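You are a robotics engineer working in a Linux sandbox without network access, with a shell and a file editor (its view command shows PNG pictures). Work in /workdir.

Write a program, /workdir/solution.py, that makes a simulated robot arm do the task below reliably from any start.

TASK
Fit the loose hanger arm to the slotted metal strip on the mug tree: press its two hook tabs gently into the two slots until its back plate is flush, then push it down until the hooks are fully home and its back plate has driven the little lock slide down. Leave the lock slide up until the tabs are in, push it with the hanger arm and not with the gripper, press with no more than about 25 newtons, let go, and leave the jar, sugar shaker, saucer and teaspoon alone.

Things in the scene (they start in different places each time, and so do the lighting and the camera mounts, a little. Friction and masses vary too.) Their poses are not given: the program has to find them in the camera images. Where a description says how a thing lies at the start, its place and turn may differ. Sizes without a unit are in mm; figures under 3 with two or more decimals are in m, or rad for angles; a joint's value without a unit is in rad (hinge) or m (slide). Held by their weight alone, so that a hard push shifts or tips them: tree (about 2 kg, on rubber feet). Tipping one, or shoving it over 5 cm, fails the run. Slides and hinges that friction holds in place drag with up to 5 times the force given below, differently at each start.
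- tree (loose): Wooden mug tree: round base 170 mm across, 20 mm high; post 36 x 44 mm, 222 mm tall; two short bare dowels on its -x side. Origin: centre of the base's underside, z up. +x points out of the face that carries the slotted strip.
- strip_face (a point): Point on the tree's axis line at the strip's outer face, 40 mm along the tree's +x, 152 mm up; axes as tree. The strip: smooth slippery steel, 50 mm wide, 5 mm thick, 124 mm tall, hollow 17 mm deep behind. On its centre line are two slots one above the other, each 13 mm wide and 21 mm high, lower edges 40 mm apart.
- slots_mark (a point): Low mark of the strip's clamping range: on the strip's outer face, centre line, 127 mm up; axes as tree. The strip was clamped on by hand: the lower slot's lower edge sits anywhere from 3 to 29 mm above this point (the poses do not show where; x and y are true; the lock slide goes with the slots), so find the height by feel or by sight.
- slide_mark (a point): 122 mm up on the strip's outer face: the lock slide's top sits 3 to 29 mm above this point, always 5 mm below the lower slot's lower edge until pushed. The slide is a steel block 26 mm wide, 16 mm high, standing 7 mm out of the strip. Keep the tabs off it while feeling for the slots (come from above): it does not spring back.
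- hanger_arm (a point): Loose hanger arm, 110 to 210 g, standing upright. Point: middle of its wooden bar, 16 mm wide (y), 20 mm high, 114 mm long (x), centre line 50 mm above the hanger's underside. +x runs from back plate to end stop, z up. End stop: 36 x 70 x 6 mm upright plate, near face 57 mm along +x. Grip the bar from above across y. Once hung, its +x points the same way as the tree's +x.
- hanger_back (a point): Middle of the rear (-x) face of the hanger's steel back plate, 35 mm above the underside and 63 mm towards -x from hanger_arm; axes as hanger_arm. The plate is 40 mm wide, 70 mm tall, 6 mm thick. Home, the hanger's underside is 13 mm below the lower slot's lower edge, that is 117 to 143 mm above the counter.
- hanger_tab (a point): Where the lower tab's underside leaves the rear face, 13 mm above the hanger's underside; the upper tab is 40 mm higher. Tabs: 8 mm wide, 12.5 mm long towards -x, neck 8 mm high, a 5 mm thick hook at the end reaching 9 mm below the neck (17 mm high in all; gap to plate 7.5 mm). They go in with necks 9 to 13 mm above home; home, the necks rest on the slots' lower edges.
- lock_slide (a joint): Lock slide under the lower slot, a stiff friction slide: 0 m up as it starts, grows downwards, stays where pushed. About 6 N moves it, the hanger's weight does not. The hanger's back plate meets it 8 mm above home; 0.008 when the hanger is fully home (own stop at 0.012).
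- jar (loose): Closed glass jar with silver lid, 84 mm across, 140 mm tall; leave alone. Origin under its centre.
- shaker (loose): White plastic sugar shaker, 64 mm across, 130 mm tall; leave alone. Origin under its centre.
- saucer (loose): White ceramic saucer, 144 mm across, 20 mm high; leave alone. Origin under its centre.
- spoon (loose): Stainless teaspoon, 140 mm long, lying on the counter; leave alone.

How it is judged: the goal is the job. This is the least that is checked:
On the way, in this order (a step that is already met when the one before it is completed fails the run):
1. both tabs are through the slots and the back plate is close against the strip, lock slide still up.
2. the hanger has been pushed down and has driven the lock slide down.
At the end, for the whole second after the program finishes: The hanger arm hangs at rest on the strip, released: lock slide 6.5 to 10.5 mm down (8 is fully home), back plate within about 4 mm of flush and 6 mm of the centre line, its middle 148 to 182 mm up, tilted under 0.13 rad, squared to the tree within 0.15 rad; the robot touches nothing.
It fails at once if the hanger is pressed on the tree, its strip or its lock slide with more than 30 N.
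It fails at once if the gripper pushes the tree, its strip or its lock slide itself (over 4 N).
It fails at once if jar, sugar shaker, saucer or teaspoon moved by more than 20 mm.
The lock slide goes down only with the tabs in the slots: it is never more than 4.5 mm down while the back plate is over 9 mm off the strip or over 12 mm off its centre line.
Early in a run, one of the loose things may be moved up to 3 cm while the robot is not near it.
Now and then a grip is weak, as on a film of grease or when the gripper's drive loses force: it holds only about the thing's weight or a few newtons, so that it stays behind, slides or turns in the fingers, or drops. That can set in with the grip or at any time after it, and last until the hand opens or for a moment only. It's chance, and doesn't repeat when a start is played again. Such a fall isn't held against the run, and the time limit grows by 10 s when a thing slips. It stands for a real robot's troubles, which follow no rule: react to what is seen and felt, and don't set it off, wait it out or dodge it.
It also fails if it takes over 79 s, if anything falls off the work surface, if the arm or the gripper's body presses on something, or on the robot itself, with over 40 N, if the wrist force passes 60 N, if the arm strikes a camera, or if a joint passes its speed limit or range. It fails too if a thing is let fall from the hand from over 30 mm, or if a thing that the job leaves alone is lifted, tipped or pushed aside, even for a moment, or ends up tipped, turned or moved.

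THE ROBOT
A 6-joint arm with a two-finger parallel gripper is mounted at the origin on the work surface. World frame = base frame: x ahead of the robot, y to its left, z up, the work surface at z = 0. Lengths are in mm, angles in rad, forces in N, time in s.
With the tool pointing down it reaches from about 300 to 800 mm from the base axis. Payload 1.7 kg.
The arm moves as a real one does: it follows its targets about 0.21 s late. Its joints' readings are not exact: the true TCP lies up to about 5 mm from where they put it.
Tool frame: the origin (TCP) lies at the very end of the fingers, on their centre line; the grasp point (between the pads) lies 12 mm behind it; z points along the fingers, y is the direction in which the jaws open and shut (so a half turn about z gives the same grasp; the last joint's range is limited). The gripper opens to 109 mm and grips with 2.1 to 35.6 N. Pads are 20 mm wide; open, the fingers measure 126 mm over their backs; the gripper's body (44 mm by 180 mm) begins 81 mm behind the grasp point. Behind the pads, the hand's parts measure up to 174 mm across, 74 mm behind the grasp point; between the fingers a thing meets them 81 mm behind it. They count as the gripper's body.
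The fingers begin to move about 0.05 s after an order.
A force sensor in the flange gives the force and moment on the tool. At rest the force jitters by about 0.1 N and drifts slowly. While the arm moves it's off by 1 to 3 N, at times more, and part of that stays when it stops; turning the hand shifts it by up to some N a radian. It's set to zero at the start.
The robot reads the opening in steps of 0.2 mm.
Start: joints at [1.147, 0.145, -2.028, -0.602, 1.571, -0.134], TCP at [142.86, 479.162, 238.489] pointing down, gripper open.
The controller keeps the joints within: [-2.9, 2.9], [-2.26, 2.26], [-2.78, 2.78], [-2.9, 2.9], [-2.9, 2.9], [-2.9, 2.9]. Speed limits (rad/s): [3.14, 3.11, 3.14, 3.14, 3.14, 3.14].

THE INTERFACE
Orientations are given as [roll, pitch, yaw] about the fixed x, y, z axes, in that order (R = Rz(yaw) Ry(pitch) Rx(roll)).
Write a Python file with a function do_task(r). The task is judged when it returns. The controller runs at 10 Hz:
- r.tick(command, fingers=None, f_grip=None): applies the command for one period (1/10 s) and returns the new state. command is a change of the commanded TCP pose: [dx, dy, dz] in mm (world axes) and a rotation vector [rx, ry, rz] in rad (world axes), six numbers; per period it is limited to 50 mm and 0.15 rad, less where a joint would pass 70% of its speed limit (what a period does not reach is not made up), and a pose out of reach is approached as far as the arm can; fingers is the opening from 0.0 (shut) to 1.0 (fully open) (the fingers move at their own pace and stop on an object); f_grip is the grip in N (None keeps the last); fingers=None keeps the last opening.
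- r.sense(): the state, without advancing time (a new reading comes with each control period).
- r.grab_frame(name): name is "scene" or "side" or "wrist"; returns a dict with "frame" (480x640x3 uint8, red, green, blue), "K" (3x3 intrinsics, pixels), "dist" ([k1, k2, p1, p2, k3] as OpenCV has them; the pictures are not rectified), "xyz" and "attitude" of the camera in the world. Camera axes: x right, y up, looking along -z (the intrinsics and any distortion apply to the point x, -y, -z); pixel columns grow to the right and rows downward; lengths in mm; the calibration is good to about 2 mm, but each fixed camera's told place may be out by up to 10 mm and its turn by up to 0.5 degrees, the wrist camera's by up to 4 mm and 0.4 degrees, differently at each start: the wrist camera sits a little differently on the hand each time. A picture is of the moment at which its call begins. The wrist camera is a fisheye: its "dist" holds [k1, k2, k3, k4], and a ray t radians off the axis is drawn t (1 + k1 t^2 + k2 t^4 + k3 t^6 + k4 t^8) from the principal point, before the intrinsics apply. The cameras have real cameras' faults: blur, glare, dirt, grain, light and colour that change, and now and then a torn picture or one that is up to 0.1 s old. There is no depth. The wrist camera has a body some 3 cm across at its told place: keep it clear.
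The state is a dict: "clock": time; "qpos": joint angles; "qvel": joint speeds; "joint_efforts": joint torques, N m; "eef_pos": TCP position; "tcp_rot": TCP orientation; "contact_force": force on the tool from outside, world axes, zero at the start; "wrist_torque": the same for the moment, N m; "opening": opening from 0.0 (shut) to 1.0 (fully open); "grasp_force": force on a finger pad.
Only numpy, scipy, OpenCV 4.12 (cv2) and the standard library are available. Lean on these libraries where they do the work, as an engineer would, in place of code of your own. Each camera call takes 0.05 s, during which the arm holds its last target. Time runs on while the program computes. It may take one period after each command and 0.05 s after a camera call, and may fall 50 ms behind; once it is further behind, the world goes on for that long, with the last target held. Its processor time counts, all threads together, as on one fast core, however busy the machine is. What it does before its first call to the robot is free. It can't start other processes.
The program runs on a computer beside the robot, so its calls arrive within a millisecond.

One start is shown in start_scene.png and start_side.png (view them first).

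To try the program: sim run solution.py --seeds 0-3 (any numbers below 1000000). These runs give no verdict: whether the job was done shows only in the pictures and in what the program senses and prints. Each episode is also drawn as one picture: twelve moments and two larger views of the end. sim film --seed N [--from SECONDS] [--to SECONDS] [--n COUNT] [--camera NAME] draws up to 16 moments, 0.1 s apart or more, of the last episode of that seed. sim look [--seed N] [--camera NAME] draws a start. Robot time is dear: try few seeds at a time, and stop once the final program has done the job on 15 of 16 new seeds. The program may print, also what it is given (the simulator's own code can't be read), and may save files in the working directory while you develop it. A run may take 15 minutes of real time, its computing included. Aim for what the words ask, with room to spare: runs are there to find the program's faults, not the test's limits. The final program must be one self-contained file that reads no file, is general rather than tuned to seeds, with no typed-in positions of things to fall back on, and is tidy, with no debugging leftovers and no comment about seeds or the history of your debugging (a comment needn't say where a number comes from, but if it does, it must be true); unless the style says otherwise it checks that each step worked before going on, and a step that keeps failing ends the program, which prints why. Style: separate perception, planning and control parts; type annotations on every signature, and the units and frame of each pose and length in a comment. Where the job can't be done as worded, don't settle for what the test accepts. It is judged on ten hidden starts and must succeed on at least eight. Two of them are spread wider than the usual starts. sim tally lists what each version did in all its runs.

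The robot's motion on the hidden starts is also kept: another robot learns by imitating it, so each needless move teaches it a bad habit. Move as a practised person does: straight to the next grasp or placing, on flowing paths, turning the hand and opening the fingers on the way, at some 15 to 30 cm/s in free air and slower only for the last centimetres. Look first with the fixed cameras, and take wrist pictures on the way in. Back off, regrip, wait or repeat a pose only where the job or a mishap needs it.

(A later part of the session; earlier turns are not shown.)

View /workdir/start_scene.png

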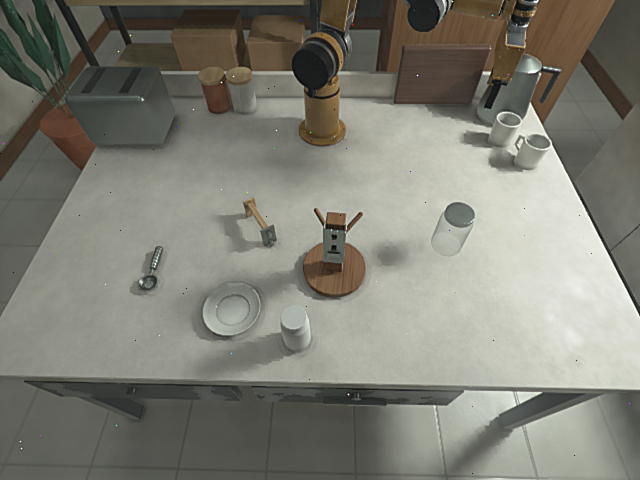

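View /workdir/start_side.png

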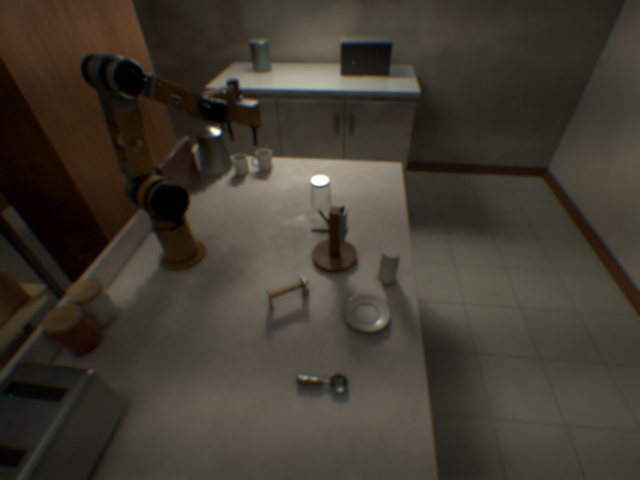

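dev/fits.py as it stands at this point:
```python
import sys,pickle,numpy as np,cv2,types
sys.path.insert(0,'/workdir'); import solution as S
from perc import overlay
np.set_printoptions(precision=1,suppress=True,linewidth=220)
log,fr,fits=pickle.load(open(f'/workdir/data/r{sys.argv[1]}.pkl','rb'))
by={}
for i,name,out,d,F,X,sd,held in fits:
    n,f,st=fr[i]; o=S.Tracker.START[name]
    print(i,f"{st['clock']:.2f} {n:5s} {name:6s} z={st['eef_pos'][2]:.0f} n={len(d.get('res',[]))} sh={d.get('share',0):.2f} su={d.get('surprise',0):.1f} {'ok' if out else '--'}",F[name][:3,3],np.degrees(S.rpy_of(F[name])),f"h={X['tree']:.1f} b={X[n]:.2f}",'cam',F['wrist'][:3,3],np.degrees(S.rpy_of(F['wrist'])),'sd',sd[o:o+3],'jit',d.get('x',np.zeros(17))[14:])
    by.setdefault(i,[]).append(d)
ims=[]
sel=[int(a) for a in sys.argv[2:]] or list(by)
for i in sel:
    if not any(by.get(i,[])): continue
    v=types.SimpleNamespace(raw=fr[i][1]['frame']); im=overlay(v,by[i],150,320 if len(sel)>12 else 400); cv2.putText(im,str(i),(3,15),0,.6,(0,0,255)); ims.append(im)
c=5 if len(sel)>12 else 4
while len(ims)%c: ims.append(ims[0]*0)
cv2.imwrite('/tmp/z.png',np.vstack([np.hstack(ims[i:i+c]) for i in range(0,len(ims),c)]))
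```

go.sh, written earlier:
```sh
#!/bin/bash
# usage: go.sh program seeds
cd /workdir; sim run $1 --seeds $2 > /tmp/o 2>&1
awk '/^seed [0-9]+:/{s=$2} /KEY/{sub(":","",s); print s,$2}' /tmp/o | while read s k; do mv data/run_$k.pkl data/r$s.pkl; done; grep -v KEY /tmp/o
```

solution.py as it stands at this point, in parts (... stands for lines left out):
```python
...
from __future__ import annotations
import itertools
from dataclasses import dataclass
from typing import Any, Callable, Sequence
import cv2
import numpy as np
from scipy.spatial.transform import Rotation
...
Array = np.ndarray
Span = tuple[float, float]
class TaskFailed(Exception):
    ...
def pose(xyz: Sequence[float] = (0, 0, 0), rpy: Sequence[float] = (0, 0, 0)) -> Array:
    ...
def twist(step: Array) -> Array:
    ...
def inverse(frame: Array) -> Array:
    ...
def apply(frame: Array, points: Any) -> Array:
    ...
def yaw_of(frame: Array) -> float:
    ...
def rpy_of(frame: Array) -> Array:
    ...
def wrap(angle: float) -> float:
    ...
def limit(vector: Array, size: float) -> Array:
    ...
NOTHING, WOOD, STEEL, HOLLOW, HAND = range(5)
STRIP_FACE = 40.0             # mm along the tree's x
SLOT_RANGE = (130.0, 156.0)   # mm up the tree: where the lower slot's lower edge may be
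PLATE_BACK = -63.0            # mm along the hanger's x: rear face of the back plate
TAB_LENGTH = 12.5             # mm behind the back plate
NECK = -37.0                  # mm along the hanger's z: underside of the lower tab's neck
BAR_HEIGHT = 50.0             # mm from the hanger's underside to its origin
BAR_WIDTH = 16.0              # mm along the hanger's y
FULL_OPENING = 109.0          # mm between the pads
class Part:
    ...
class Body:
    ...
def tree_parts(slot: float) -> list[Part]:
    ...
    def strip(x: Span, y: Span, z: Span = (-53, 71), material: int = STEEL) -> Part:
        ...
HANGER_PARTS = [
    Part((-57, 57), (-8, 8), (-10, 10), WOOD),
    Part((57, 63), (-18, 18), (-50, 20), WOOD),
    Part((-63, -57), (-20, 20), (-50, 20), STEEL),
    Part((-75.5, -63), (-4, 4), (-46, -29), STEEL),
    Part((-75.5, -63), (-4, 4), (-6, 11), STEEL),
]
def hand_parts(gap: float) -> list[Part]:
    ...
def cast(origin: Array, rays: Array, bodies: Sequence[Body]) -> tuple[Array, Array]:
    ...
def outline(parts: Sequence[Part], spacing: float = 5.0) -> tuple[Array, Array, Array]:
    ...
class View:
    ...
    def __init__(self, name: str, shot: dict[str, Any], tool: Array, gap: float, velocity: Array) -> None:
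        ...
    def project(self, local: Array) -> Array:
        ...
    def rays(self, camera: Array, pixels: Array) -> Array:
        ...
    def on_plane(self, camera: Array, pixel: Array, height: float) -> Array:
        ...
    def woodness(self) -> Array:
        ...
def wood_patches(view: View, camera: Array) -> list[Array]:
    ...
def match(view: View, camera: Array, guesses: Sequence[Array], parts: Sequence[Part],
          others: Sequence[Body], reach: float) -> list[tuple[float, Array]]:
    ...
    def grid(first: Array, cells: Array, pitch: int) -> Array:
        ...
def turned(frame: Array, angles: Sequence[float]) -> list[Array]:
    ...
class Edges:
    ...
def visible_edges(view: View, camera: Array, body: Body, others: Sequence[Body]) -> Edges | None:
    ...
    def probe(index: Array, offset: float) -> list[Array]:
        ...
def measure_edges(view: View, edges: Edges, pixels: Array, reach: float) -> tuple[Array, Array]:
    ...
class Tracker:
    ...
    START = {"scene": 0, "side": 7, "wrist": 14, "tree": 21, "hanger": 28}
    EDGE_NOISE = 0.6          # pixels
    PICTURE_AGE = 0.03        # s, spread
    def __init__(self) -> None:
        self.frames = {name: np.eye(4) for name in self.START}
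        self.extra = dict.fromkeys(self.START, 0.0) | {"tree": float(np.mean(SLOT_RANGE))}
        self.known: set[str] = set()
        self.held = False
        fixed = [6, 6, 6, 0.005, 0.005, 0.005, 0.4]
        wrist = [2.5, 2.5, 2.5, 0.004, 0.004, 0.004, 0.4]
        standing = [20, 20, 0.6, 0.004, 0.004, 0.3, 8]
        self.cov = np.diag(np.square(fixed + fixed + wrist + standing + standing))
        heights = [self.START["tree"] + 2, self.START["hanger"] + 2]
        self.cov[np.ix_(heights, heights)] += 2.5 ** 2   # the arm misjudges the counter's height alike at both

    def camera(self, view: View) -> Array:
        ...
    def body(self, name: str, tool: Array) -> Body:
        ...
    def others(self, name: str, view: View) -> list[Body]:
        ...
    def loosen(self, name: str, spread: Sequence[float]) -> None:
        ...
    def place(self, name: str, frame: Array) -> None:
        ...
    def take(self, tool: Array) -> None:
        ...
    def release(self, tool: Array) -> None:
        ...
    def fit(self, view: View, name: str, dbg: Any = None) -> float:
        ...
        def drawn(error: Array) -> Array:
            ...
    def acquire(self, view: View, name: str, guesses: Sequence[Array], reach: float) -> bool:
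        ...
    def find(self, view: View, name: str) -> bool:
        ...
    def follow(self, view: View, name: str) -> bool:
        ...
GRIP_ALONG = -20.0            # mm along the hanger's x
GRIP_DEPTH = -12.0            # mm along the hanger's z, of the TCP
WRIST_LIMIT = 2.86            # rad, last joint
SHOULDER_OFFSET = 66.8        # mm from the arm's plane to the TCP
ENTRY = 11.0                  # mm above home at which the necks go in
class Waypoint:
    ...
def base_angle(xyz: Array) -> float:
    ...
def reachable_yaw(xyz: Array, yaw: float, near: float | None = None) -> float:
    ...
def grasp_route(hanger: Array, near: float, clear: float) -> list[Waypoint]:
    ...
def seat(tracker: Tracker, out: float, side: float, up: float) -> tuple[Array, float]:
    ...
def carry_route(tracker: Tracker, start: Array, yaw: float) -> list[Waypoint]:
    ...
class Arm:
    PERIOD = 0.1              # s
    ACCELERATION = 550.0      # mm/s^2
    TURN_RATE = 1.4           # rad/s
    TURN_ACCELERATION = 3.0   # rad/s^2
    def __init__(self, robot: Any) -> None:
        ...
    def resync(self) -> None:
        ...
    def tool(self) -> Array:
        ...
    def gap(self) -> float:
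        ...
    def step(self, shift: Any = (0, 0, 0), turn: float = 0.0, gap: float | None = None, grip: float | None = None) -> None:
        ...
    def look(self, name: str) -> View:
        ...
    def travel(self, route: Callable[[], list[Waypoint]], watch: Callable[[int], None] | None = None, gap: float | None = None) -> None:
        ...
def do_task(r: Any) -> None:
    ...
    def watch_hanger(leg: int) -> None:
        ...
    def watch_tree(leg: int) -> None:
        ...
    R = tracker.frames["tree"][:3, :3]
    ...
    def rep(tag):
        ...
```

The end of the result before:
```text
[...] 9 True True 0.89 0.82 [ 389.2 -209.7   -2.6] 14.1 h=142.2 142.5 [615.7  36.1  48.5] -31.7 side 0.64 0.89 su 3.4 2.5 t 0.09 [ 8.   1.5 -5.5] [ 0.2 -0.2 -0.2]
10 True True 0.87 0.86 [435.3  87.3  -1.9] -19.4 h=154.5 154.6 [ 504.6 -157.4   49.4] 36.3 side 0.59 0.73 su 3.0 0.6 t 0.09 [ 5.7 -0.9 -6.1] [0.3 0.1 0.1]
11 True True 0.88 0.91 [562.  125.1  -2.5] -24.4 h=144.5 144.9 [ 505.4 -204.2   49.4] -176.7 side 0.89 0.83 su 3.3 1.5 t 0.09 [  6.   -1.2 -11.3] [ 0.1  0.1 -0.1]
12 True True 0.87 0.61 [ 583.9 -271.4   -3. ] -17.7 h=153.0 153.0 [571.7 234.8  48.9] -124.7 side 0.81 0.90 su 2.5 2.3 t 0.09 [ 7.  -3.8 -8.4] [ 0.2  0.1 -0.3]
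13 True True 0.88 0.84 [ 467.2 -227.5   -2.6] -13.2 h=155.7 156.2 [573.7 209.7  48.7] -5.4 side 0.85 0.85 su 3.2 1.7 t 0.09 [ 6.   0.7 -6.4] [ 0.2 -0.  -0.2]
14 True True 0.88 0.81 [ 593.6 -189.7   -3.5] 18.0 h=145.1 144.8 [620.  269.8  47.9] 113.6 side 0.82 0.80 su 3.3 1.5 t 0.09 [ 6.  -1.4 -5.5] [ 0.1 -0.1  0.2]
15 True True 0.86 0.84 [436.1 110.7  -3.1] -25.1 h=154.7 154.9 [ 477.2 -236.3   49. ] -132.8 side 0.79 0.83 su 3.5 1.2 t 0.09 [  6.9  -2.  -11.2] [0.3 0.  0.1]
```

```bash
cd /workdir; sed -i 's/fixed = \[6, 6, 6,/fixed = [10, 10, 10,/' solution.py; dev/go.sh dev/wrap.py 1; cd dev; python3 fits.py 1
```

View /tmp/z.png

```text
seed 1: ran (18.17 s, 0.07 s of it while the program computed)
  peaks (forces smoothed over 0.04 s; joint_speed as a share of its limit): {'wrist_N': 24.26, 'joint_speed': 0.24}
  printed:
    gap 15.87203530060673
    in 9.6 [16.8 -0.  11. ] [16.96 -0.75 10.88] [ 0.36 -0.03  0.55] [-0.03 -0.05  0.01] 15.9 35
    in 9.7 [16.1 -0.  11. ] [16.88 -0.69 10.74] [ 1.17 -0.41  1.6 ] [-0.1  -0.08  0.02] 15.9 35
    in 9.8 [15.4 -0.  11. ] [16.76 -0.65 10.61] [-0.15 -0.49  4.81] [-0.1   0.22  0.01] 15.9 35
    in 9.9 [14.7  0.  11. ] [16.68 -0.55 10.41] [ 1.72 -0.38  6.05] [-0.11 -0.05  0.04] 15.9 35
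    in 10.0 [14.  0. 11.] [16.17 -0.14  9.67] [ 1.41 -1.02  4.19] [-0.21 -0.08  0.05] 15.9 35
    in 10.1 [13.3  0.  11. ] [15.61  0.31  8.86] [ 2.14 -1.56  4.85] [-0.22 -0.12  0.05] 15.9 35
    in 10.2 [12.6  0.  11. ] [14.95  0.6   8.14] [ 2.14 -0.84  4.87] [-0.13 -0.09  0.04] 15.9 35
    in 10.3 [11.9  0.  11. ] [14.1   0.69  7.87] [ 1.97 -1.2   4.18] [-0.1  -0.1   0.02] 15.9 35
    in 10.4 [11.2  0.  11. ] [13.4   0.69  7.93] [ 2.24 -0.82  4.17] [-0.09 -0.11  0.02] 15.9 35
    in 10.5 [10.5  0.  11. ] [12.67  0.69  7.92] [ 1.98 -0.8   4.34] [-0.08 -0.03  0.02] 15.9 35
    in 10.6 [ 9.8  0.  11. ] [11.94  0.65  7.91] [ 1.76 -0.5   4.07] [-0.08 -0.02  0.02] 15.9 35
    in 10.7 [ 9.1  0.  11. ] [11.2   0.66  7.87] [ 1.58 -0.72  4.  ] [-0.09 -0.02  0.02] 15.9 35
    in 10.8 [ 8.4  0.  11. ] [10.52  0.69  7.84] [ 1.81 -0.5   3.97] [-0.08 -0.06  0.01] 15.9 35
    in 10.9 [ 7.7  0.  11. ] [9.85 0.66 7.9 ] [ 2.14 -0.53  4.06] [-0.09 -0.12  0.02] 15.9 35
    in 11.0 [ 7.  0. 11.] [9.17 0.67 7.9 ] [ 2.05 -0.73  4.43] [-0.09 -0.11  0.03] 15.9 35
    in 11.1 [ 6.3  0.  11. ] [8.47 0.66 7.93] [ 1.76 -0.49  4.11] [-0.09 -0.16  0.03] 15.9 35
    in 11.2 [ 5.6  0.  11. ] [8.04 0.67 8.13] [ 4.33 -0.55  2.66] [-0.07 -0.87  0.05] 15.9 35
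    hold 11.3 [ 5.6  0.  11. ] [7.8  0.78 8.31] [ 6.21 -1.37  1.19] [-0.29 -1.38  0.11] 15.9 35
    hold 11.4 [ 5.6  0.  11. ] [7.64 0.83 8.41] [ 7.95 -2.12  0.46] [-0.4  -1.73  0.14] 15.9 35
    hold 11.5 [ 5.6  0.  11. ] [7.61 0.86 8.48] [ 7.98 -2.42  0.12] [-0.43 -1.85  0.15] 15.9 35
    hold 11.6 [ 5.6  0.  11. ] [7.56 0.86 8.47] [ 8.34 -2.5   0.08] [-0.46 -1.89  0.14] 15.9 35
    hold 11.8 [ 7.1  0.  11. ] [7.57 0.88 8.48] [ 8.48 -2.33  0.08] [-0.46 -1.9   0.14] 15.9 35
    hold 11.9 [ 7.1  0.  11. ] [7.57 0.86 8.51] [ 8.37 -2.42  0.04] [-0.46 -1.9   0.15] 15.9 35
    hold 12.0 [ 7.1  0.  11. ] [7.57 0.89 8.49] [ 8.17 -2.33 -0.02] [-0.46 -1.9   0.15] 15.9 35
    hold 12.1 [ 7.1  0.  11. ] [7.57 0.88 8.49] [ 8.23 -2.39 -0.03] [-0.46 -1.9   0.14] 15.9 35
    down 12.2 [ 7.1  0.  10.5] [7.55 0.86 8.48] [ 8.09 -2.42  0.03] [-0.45 -1.9   0.14] 15.9 35
    down 12.3 [ 7.1  0.  10. ] [7.57 0.87 8.48] [ 8.31 -2.53 -0.01] [-0.46 -1.91  0.14] 15.9 35
    down 12.4 [7.1 0.  9.5] [7.58 0.9  8.49] [ 8.31 -2.5  -0.05] [-0.46 -1.9   0.14] 15.9 35
    down 12.5 [7.1 0.  9. ] [7.56 0.86 8.5 ] [ 8.3  -2.44  0.17] [-0.45 -1.9   0.14] 15.9 35
    down 12.6 [7.1 0.  8.5] [7.59 0.82 8.49] [ 6.69 -1.57 -1.29] [-0.28 -1.58  0.12] 15.9 35
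    down 12.7 [7.1 0.  8. ] [7.62 0.78 8.54] [ 5.81 -1.07 -2.36] [-0.17 -1.37  0.1 ] 15.9 35
    down 12.8 [7.1 0.  7.5] [7.77 0.71 8.44] [ 4.39  0.26 -0.72] [ 0.12 -1.07  0.04] 15.9 35
    down 12.9 [7.1 0.  7. ] [7.9  0.59 8.28] [3.65 1.55 1.65] [ 0.39 -0.74 -0.01] 15.9 35
    down 13.0 [7.1 0.  6.5] [8.03 0.47 8.15] [2.98 1.69 4.13] [ 0.51 -0.5  -0.04] 15.9 35
    down 13.1 [7.1 0.  6. ] [8.15 0.35 8.08] [1.83 2.5  6.01] [ 0.58 -0.2  -0.06] 15.9 35
    down 13.2 [7.1 0.  5.5] [8.23 0.19 7.93] [0.7  2.05 6.88] [ 0.52  0.06 -0.06] 15.9 35
    down 13.3 [7.1 0.  5. ] [8.25 0.19 7.52] [0.38 1.94 7.11] [ 0.49  0.14 -0.04] 15.9 35
    down 13.4 [7.1 0.  4.5] [8.24 0.18 7.04] [0.26 2.13 7.53] [ 0.5   0.18 -0.04] 15.9 35
    down 13.5 [7.1 0.  4. ] [8.24 0.17 6.57] [-0.42  2.    7.88] [ 0.51  0.23 -0.04] 15.9 35
    down 13.6 [7.1 0.  3.5] [8.23 0.18 6.07] [-0.6   2.06  8.02] [ 0.53  0.27 -0.04] 15.9 35
    down 13.7 [7.1 0.  3. ] [8.21 0.16 5.57] [-0.81  1.81  8.14] [ 0.51  0.33 -0.04] 15.9 35
    down 13.8 [7.1 0.  2.5] [8.22 0.18 5.1 ] [-0.94  2.12  8.09] [ 0.52  0.4  -0.03] 15.9 35
    down 13.9 [7.1 0.  2. ] [8.21 0.16 4.64] [-1.25  1.96  8.42] [ 0.52  0.45 -0.03] 15.9 35
    down 14.0 [7.1 0.  1.5] [8.2  0.1  4.18] [-1.61  2.11  8.75] [ 0.54  0.51 -0.02] 15.9 35
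    down 14.1 [7.1 0.  1. ] [8.19 0.08 3.73] [-1.93  2.4   9.03] [ 0.53  0.55 -0.02] 15.9 35
    down 14.2 [7.1 0.  0.5] [8.2  0.07 3.28] [-2.2   2.3   9.61] [ 0.55  0.6  -0.02] 15.9 35
    down 14.3 [ 7.1  0.  -0. ] [8.18 0.01 2.81] [-2.6   2.53  9.64] [ 0.58  0.62 -0.02] 15.9 35
    down 14.4 [ 7.1  0.  -0.5] [8.18 0.01 2.33] [-3.34  2.49  9.96] [ 0.56  0.69 -0.01] 15.9 35
    down 14.5 [ 7.1  0.  -1. ] [ 8.16 -0.02  1.86] [-3.62  2.69  9.71] [ 0.57  0.75 -0.01] 15.9 35
    down 14.6 [ 7.1  0.  -1.5] [ 8.17 -0.05  1.42] [-3.63  2.78 10.1 ] [ 0.58  0.76 -0.01] 15.9 35
    down 14.7 [ 7.1  0.  -2. ] [ 8.17 -0.07  0.94] [-3.76  2.43 10.18] [ 0.58  0.83 -0.01] 15.9 35
    down 14.8 [ 7.1  0.  -2.5] [ 8.17 -0.09  0.48] [-3.87  2.44 10.38] [ 0.6   0.83 -0.01] 15.9 35
    down 14.9 [ 7.1  0.  -3. ] [ 8.17 -0.11  0.01] [-4.31  2.35 10.95] [0.59 0.9  0.  ] 15.9 35
    down 15.0 [ 7.1  0.  -3.5] [ 8.28 -0.21 -0.21] [-5.7   3.52 13.52] [ 0.83  1.19 -0.04] 15.9 35
    down 15.1 [ 7.1  0.  -4. ] [ 8.43 -0.28 -0.31] [-6.44  4.72 15.4 ] [ 1.06  1.43 -0.08] 15.9 35
    down 15.2 [ 7.1  0.  -4.5] [ 8.61 -0.42 -0.36] [-7.29  5.26 17.16] [ 1.22  1.56 -0.1 ] 15.9 35
    hold 15.3 [ 7.1  0.  -4.5] [ 8.82 -0.55 -0.43] [-7.01  6.21 17.8 ] [ 1.33  1.48 -0.09] 15.9 35
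    hold 15.4 [ 7.1  0.  -4.5] [ 8.98 -0.67 -0.47] [-6.77  5.87 18.34] [ 1.4   1.43 -0.11] 15.9 35
    hold 15.5 [ 7.1  0.  -4.5] [ 9.02 -0.7  -0.52] [-6.94  6.22 18.66] [ 1.45  1.46 -0.12] 15.9 35
    hold 15.7 [ 7.1  0.  -2.5] [ 9.03 -0.7  -0.51] [-6.95  6.25 18.86] [ 1.45  1.47 -0.11] 15.9 35
    hold 15.8 [ 7.1  0.  -2.5] [ 9.02 -0.71 -0.51] [-6.74  6.31 18.6 ] [ 1.46  1.47 -0.12] 15.9 35
    hold 15.9 [ 7.1  0.  -2.5] [ 9.04 -0.7  -0.48] [-6.83  6.28 18.65] [ 1.46  1.46 -0.12] 15.9 35
seed 1 drawn, picture: /workdir/pics/film_22_1.png
1 run
0 0.00 scene tree   z=238 n=120 sh=0.94 su=2.5 ok [ 541.  -148.2   -0.9] [ 0.1 -0.1 23.1] h=131.6 b=-0.29 cam [0. 0. 0.] [0. 0. 0.] sd [10.2 10.1  2.5] jit [-0.  -0.  -0.1]
0 0.00 scene hanger z=238 n=88 sh=1.00 su=0.7 ok [560.   90.3  50.1] [ 0.   0.  30.4] h=131.8 b=-0.36 cam [0. 0. 0.] [0. 0. 0.] sd [9.5 9.5 2.5] jit [ 0. -0.  0.]
1 0.12 side  tree   z=238 n=171 sh=0.82 su=3.1 ok [ 542.3 -138.2   -2.3] [ 0.  -0.1 22.7] h=131.2 b=-0.41 cam [0. 0. 0.] [0. 0. 0.] sd [7.2 7.3 2.4] jit [ 0.   0.  -0.1]
1 0.12 side  hanger z=238 n=79 sh=0.84 su=0.2 ok [559.9 100.2  48.7] [ 0.   0.  30.3] h=131.2 b=-0.41 cam [0. 0. 0.] [0. 0. 0.] sd [7.3 7.2 2.4] jit [-0. -0. -0.]
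2 2.38 wrist hanger z=278 n=55 sh=0.84 su=0.6 ok [559.6  97.8  49. ] [ 0.   0.  30.4] h=131.2 b=-0.16 cam [-0.2 -0.2  0.2] [ 0. -0.  0.] sd [3.1 4.9 2.4] jit [ 0.9 -0.9  0.1]
3 2.52 wrist hanger z=277 n=34 sh=0.82 su=0.4 ok [560.1  97.2  49.4] [ 0.   0.  30.4] h=131.2 b=-0.15 cam [-0.3 -0.3  0.6] [ 0. -0.  0.] sd [2.9 3.8 2.3] jit [ 0.3 -0.3 -0. ]
4 2.67 wrist hanger z=266 n=36 sh=0.81 su=0.2 ok [560.3  97.1  49.5] [ 0.   0.  30.4] h=131.2 b=-0.14 cam [-0.3 -0.3  0.8] [ 0. -0.  0.] sd [2.8 3.2 2.2] jit [-0.1  0.1  0.1]
5 2.83 wrist hanger z=252 n=58 sh=0.81 su=1.0 ok [560.   97.3  49.3] [ 0.   0.  30.5] h=131.2 b=-0.04 cam [-0.3 -0.3  0.5] [ 0.  -0.1  0. ] sd [2.8 2.8 2.2] jit [-0.5  0.3  1.3]
6 2.98 wrist hanger z=229 n=60 sh=0.80 su=0.6 ok [559.7  97.3  49.2] [ 0.   0.  30.5] h=131.2 b=-0.00 cam [-0.3 -0.3  0.4] [ 0.  -0.1  0.1] sd [2.7 2.7 2.1] jit [-0.1  0.1  1.6]
7 3.12 wrist hanger z=205 n=60 sh=0.82 su=0.5 ok [559.5  97.1  49.2] [ 0.   0.  30.5] h=131.2 b=-0.01 cam [-0.3 -0.3  0.4] [-0.  -0.   0.1] sd [2.7 2.6 2.1] jit [-0.1 -0.   0.9]
8 3.27 wrist hanger z=181 n=60 sh=0.82 su=0.6 ok [559.3  97.   49.3] [ 0.   0.  30.5] h=131.2 b=-0.02 cam [-0.3 -0.4  0.5] [-0.1 -0.   0.1] sd [2.7 2.6 2.1] jit [-0.1  0.1  1.1]
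9 3.42 wrist hanger z=157 n=60 sh=0.85 su=0.7 ok [558.9  96.6  49.3] [ 0.   0.  30.5] h=131.2 b=-0.02 cam [-0.3 -0.4  0.5] [-0.1 -0.   0.1] sd [2.6 2.5 2. ] jit [-0.1  0.   1.5]
10 3.58 wrist hanger z=133 n=61 sh=0.84 su=0.7 ok [558.4  96.3  49.2] [ 0.   0.  30.5] h=131.2 b=-0.02 cam [-0.3 -0.5  0.4] [-0.2 -0.   0.1] sd [2.6 2.5 2. ] jit [-0.1 -0.   0.1]
11 3.73 wrist hanger z=111 n=60 sh=0.72 su=1.0 ok [558.1  96.2  49. ] [ 0.   0.  30.5] h=131.2 b=-0.03 cam [-0.3 -0.4  0.1] [-0.2 -0.   0.1] sd [2.5 2.5 2. ] jit [-0.  -0.3 -3.5]
12 3.88 wrist hanger z=94 n=60 sh=0.88 su=0.9 ok [557.8  95.8  49.1] [ 0.   0.  30.5] h=131.2 b=-0.03 cam [-0.3 -0.5  0.2] [-0.3 -0.   0.1] sd [2.5 2.4 1.9] jit [-0.1 -0.1  1. ]
13 4.03 wrist hanger z=81 n=60 sh=0.85 su=0.8 ok [557.4  95.7  49.2] [ 0.   0.  30.5] h=131.2 b=-0.04 cam [-0.3 -0.6  0.3] [-0.4 -0.   0.1] sd [2.5 2.4 1.9] jit [-0.1 -0.   0.5]
14 4.47 wrist hanger z=43 n=55 sh=0.91 su=1.6 ok [556.9  95.6  49. ] [ 0.   0.1 30.5] h=131.2 b=-0.04 cam [-0.3 -0.6  0. ] [-0.4 -0.1  0.1] sd [2.4 2.4 1.9] jit [-0.5 -0.1 -2.5]
15 4.62 scene tree   z=39 n=121 sh=0.96 su=0.7 ok [ 539.4 -142.7   -2. ] [ 0.1 -0.1 23. ] h=131.2 b=-0.34 cam [-0.3 -0.6  0.1] [-0.4 -0.1  0.1] sd [2.6 2.6 1.9] jit [-0.  -0.1  0. ]
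16 4.97 wrist hanger z=39 n=36 sh=0.83 su=1.4 ok [18.3 -0.  -9.9] [180.   -0.    0.1] h=131.2 b=-0.04 cam [ 2.5 -0.5 -0. ] [-0.4 -0.   0. ] sd [2.4 0.2 1.9] jit [-0.  0. -0.]
17 6.53 wrist tree   z=234 n=106 sh=0.60 su=1.7 ok [ 539.7 -146.    -2.1] [-0.  -0.2 23. ] h=131.1 b=-0.04 cam [ 2.5 -0.6 -0. ] [-0.4 -0.  -0. ] sd [2.5 1.1 1.9] jit [ 0.2 -0.4  0. ]
17 6.53 wrist hanger z=234 n=24 sh=0.62 su=2.2 ok [18.5 -0.  -9.7] [180.   -0.1   0.1] h=131.1 b=-0.04 cam [ 2.  -0.6 -0.2] [-0.4 -0.  -0. ] sd [2.4 0.2 1.9] jit [ 0.2 -0.4 -0. ]
18 6.67 wrist tree   z=234 n=95 sh=0.55 su=0.8 -- [ 539.5 -145.5   -2.2] [-0.  -0.2 23. ] h=131.1 b=-0.04 cam [ 2.  -0.6 -0.2] [-0.4 -0.  -0. ] sd [2.5 1.1 1.9] jit [ 0.5 -0.8 -0.1]
18 6.67 wrist hanger z=234 n=24 sh=0.67 su=1.4 ok [18.4 -0.  -9.5] [180.   -0.1   0.1] h=131.1 b=-0.04 cam [ 1.8 -0.6 -0.3] [-0.4 -0.1 -0.1] sd [2.4 0.2 1.9] jit [ 0.  -0.3 -0. ]
19 6.83 wrist tree   z=233 n=91 sh=0.56 su=1.0 ok [ 539.1 -145.4   -2.7] [-0.  -0.2 22.9] h=130.9 b=-0.03 cam [ 1.9 -0.6 -0.7] [-0.4 -0.1 -0.1] sd [2.5 1.  1.9] jit [ 0.4 -1.  -0.1]
19 6.83 wrist hanger z=233 n=24 sh=0.71 su=1.2 ok [18.6 -0.  -9.2] [180.   -0.1   0.1] h=130.9 b=-0.03 cam [ 1.7 -0.6 -0.8] [-0.4 -0.1 -0.1] sd [2.4 0.2 1.8] jit [ 0.1 -0.3 -0. ]
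20 6.97 wrist tree   z=232 n=85 sh=0.65 su=0.6 ok [ 538.9 -145.4   -3.1] [-0.  -0.2 22.8] h=130.8 b=-0.02 cam [ 1.7 -0.5 -1. ] [-0.4 -0.  -0.1] sd [2.5 1.  1.9] jit [ 0.1 -0.4 -0.1]
20 6.97 wrist hanger z=232 n=24 sh=0.71 su=0.9 ok [18.6 -0.  -9. ] [180.   -0.2   0.1] h=130.8 b=-0.02 cam [ 1.7 -0.5 -1.1] [-0.4 -0.  -0.1] sd [2.3 0.2 1.8] jit [ 0.1 -0.2 -0. ]
21 7.12 wrist tree   z=230 n=83 sh=0.60 su=0.7 ok [ 538.7 -145.4   -3.5] [-0.  -0.2 22.8] h=130.6 b=-0.00 cam [ 1.7 -0.4 -1.4] [-0.4 -0.  -0.1] sd [2.4 0.9 1.9] jit [ 0.  -0.3 -0.1]
21 7.12 wrist hanger z=230 n=24 sh=0.71 su=0.8 ok [18.7 -0.  -8.8] [180.   -0.2   0.1] h=130.6 b=-0.00 cam [ 1.7 -0.4 -1.4] [-0.4 -0.  -0.1] sd [2.3 0.2 1.8] jit [ 0.  -0.2 -0. ]
22 7.28 wrist tree   z=228 n=65 sh=0.60 su=0.6 ok [ 538.7 -145.4   -3.7] [-0.  -0.1 22.8] h=130.5 b=-0.00 cam [ 1.7 -0.3 -1.6] [-0.4 -0.  -0.1] sd [2.4 0.9 1.8] jit [-0.1  0.4  0. ]
22 7.28 wrist hanger z=228 n=24 sh=0.71 su=0.5 ok [18.7 -0.  -8.7] [180.   -0.2   0.1] h=130.6 b=-0.00 cam [ 1.7 -0.3 -1.6] [-0.4 -0.  -0.1] sd [2.3 0.2 1.8] jit [ 0.  -0.1 -0. ]
23 7.42 wrist tree   z=227 n=62 sh=0.65 su=0.8 ok [ 538.7 -145.4   -3.9] [-0.  -0.1 22.8] h=130.5 b=-0.00 cam [ 1.7 -0.3 -1.8] [-0.3 -0.  -0.2] sd [2.4 0.9 1.8] jit [-0.1  0.8  0. ]
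23 7.42 wrist hanger z=227 n=24 sh=0.67 su=0.5 ok [18.7 -0.  -8.6] [180.   -0.2   0.1] h=130.5 b=-0.00 cam [ 1.7 -0.3 -1.8] [-0.3 -0.  -0.2] sd [2.3 0.2 1.8] jit [ 0.  -0.1 -0. ]
24 7.58 wrist tree   z=220 n=54 sh=0.63 su=0.7 ok [ 538.7 -145.1   -4. ] [-0.  -0.1 22.8] h=130.5 b=0.00 cam [ 1.7 -0.3 -1.9] [-0.3 -0.  -0.2] sd [2.4 0.8 1.8] jit [-0.1  0.9  0.6]
24 7.58 wrist hanger z=220 n=24 sh=0.71 su=0.3 ok [18.8 -0.  -8.5] [180.   -0.2   0.1] h=130.5 b=0.00 cam [ 1.7 -0.3 -2. ] [-0.3 -0.  -0.2] sd [2.3 0.2 1.8] jit [ 0.  -0.1 -0. ]
25 7.72 wrist tree   z=213 n=48 sh=0.73 su=0.5 ok [ 538.7 -145.    -4.1] [-0.  -0.1 22.8] h=130.5 b=0.00 cam [ 1.7 -0.4 -2. ] [-0.3 -0.  -0.2] sd [2.4 0.8 1.8] jit [-0.3  0.9  0.5]
25 7.72 wrist hanger z=213 n=24 sh=0.71 su=0.4 ok [18.9 -0.  -8.5] [180.   -0.2   0.1] h=130.5 b=0.00 cam [ 1.6 -0.4 -2.1] [-0.3 -0.  -0.2] sd [2.3 0.2 1.8] jit [ 0.1 -0.  -0. ]
26 7.88 wrist tree   z=206 n=45 sh=0.71 su=0.8 ok [ 538.7 -144.9   -4.2] [ 0.  -0.1 22.8] h=130.5 b=-0.00 cam [ 1.6 -0.4 -2.1] [-0.3 -0.  -0.2] sd [2.4 0.8 1.8] jit [-0.5  1.6  1. ]
26 7.88 wrist hanger z=206 n=22 sh=0.68 su=0.2 ok [19.  -0.  -8.5] [180.   -0.2   0.1] h=130.5 b=-0.00 cam [ 1.6 -0.4 -2.2] [-0.3 -0.  -0.2] sd [2.3 0.2 1.8] jit [ 0.  0. -0.]
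27 8.03 wrist tree   z=199 n=25 sh=0.60 su=1.5 ok [ 538.7 -144.6   -4.3] [ 0.  -0.1 22.7] h=130.6 b=-0.00 cam [ 1.6 -0.6 -2.2] [-0.3 -0.  -0.2] sd [2.4 0.8 1.8] jit [-0.7  3.   2. ]
27 8.03 wrist hanger z=199 n=22 sh=0.77 su=0.7 ok [19.1 -0.  -8.5] [180.   -0.2   0.1] h=130.6 b=-0.00 cam [ 1.6 -0.5 -2.2] [-0.3 -0.  -0.2] sd [2.3 0.2 1.8] jit [0.  0.2 0. ]
28 8.18 wrist tree   z=192 n=27 sh=0.52 su=1.0 -- [ 538.7 -144.7   -4.3] [ 0.  -0.1 22.7] h=130.6 b=-0.00 cam [ 1.6 -0.5 -2.2] [-0.3 -0.  -0.2] sd [2.4 0.8 1.8] jit [-0.4  1.6  1.1]
28 8.18 wrist hanger z=192 n=21 sh=0.76 su=1.0 ok [19.1 -0.  -8.5] [180.   -0.2   0.1] h=130.6 b=-0.00 cam [ 1.7 -0.5 -2.2] [-0.3  0.  -0.2] sd [2.3 0.2 1.8] jit [-0.1  0.3  0. ]
29 8.32 wrist tree   z=188 n=26 sh=0.50 su=1.0 -- [ 538.7 -144.7   -4.3] [ 0.  -0.1 22.7] h=130.6 b=-0.00 cam [ 1.7 -0.5 -2.2] [-0.3  0.  -0.2] sd [2.4 0.8 1.8] jit [-0.4  0.7  0.6]
29 8.32 wrist hanger z=188 n=21 sh=0.76 su=1.1 ok [19.  -0.  -8.5] [180.   -0.2   0.2] h=130.6 b=-0.00 cam [ 1.7 -0.4 -2.2] [-0.3  0.  -0.3] sd [2.3 0.2 1.8] jit [-0.   0.3  0. ]
30 8.47 wrist tree   z=178 n=27 sh=0.52 su=1.0 -- [ 538.7 -144.8   -4.3] [ 0.  -0.1 22.7] h=130.6 b=-0.00 cam [ 1.7 -0.4 -2.2] [-0.3  0.  -0.3] sd [2.4 0.8 1.8] jit [-0.6 -0.1 -1.6]
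30 8.47 wrist hanger z=178 n=21 sh=0.81 su=1.0 ok [19.  -0.  -8.5] [-180.    -0.3    0.2] h=130.6 b=-0.00 cam [ 1.7 -0.3 -2.2] [-0.3  0.  -0.3] sd [2.3 0.2 1.8] jit [-0.   0.3  0. ]
31 8.93 wrist tree   z=166 n=27 sh=0.56 su=0.3 ok [ 538.5 -144.9   -4.4] [ 0.  -0.1 22.7] h=130.6 b=-0.00 cam [ 1.7 -0.4 -2.3] [-0.3  0.  -0.3] sd [2.4 0.7 1.8] jit [-0.1 -0.   0. ]
31 8.93 wrist hanger z=166 n=21 sh=0.81 su=1.0 ok [18.9 -0.  -8.5] [-180.    -0.3    0.2] h=130.6 b=-0.00 cam [ 1.8 -0.3 -2.3] [-0.3  0.  -0.3] sd [2.3 0.2 1.8] jit [-0.   0.3  0. ]
32 8.97 side  tree   z=166 n=164 sh=0.80 su=0.9 ok [ 538.6 -145.    -4.5] [ 0.  -0.1 22.8] h=130.6 b=-0.39 cam [ 1.8 -0.4 -2.2] [-0.3  0.  -0.3] sd [2.4 0.7 1.8] jit [ 0.1 -0.  -0.1]
32 8.97 side  hanger z=166 n=47 sh=0.53 su=2.3 -- [19.  -0.  -8.4] [-180.    -0.3    0.2] h=130.6 b=-0.39 cam [ 1.8 -0.4 -2.2] [-0.3  0.  -0.3] sd [2.3 0.2 1.8] jit [-0.8 -0.1 -0.2]
33 9.03 scene tree   z=166 n=36 sh=1.00 su=0.3 ok [ 538.6 -145.    -4.6] [ 0.  -0.1 22.8] h=130.6 b=-0.32 cam [ 1.8 -0.4 -2.2] [-0.3  0.  -0.3] sd [2.4 0.7 1.8] jit [ 0.1 -0.  -0.1]
33 9.03 scene hanger z=166 n=21 sh=1.00 su=2.3 ok [19.5 -0.  -8.8] [180.   -0.3   0.2] h=130.7 b=-0.35 cam [ 1.8 -0.8 -2.2] [-0.3 -0.  -0.3] sd [2.3 0.2 1.8] jit [-0.2 -0.8  0.2]
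```

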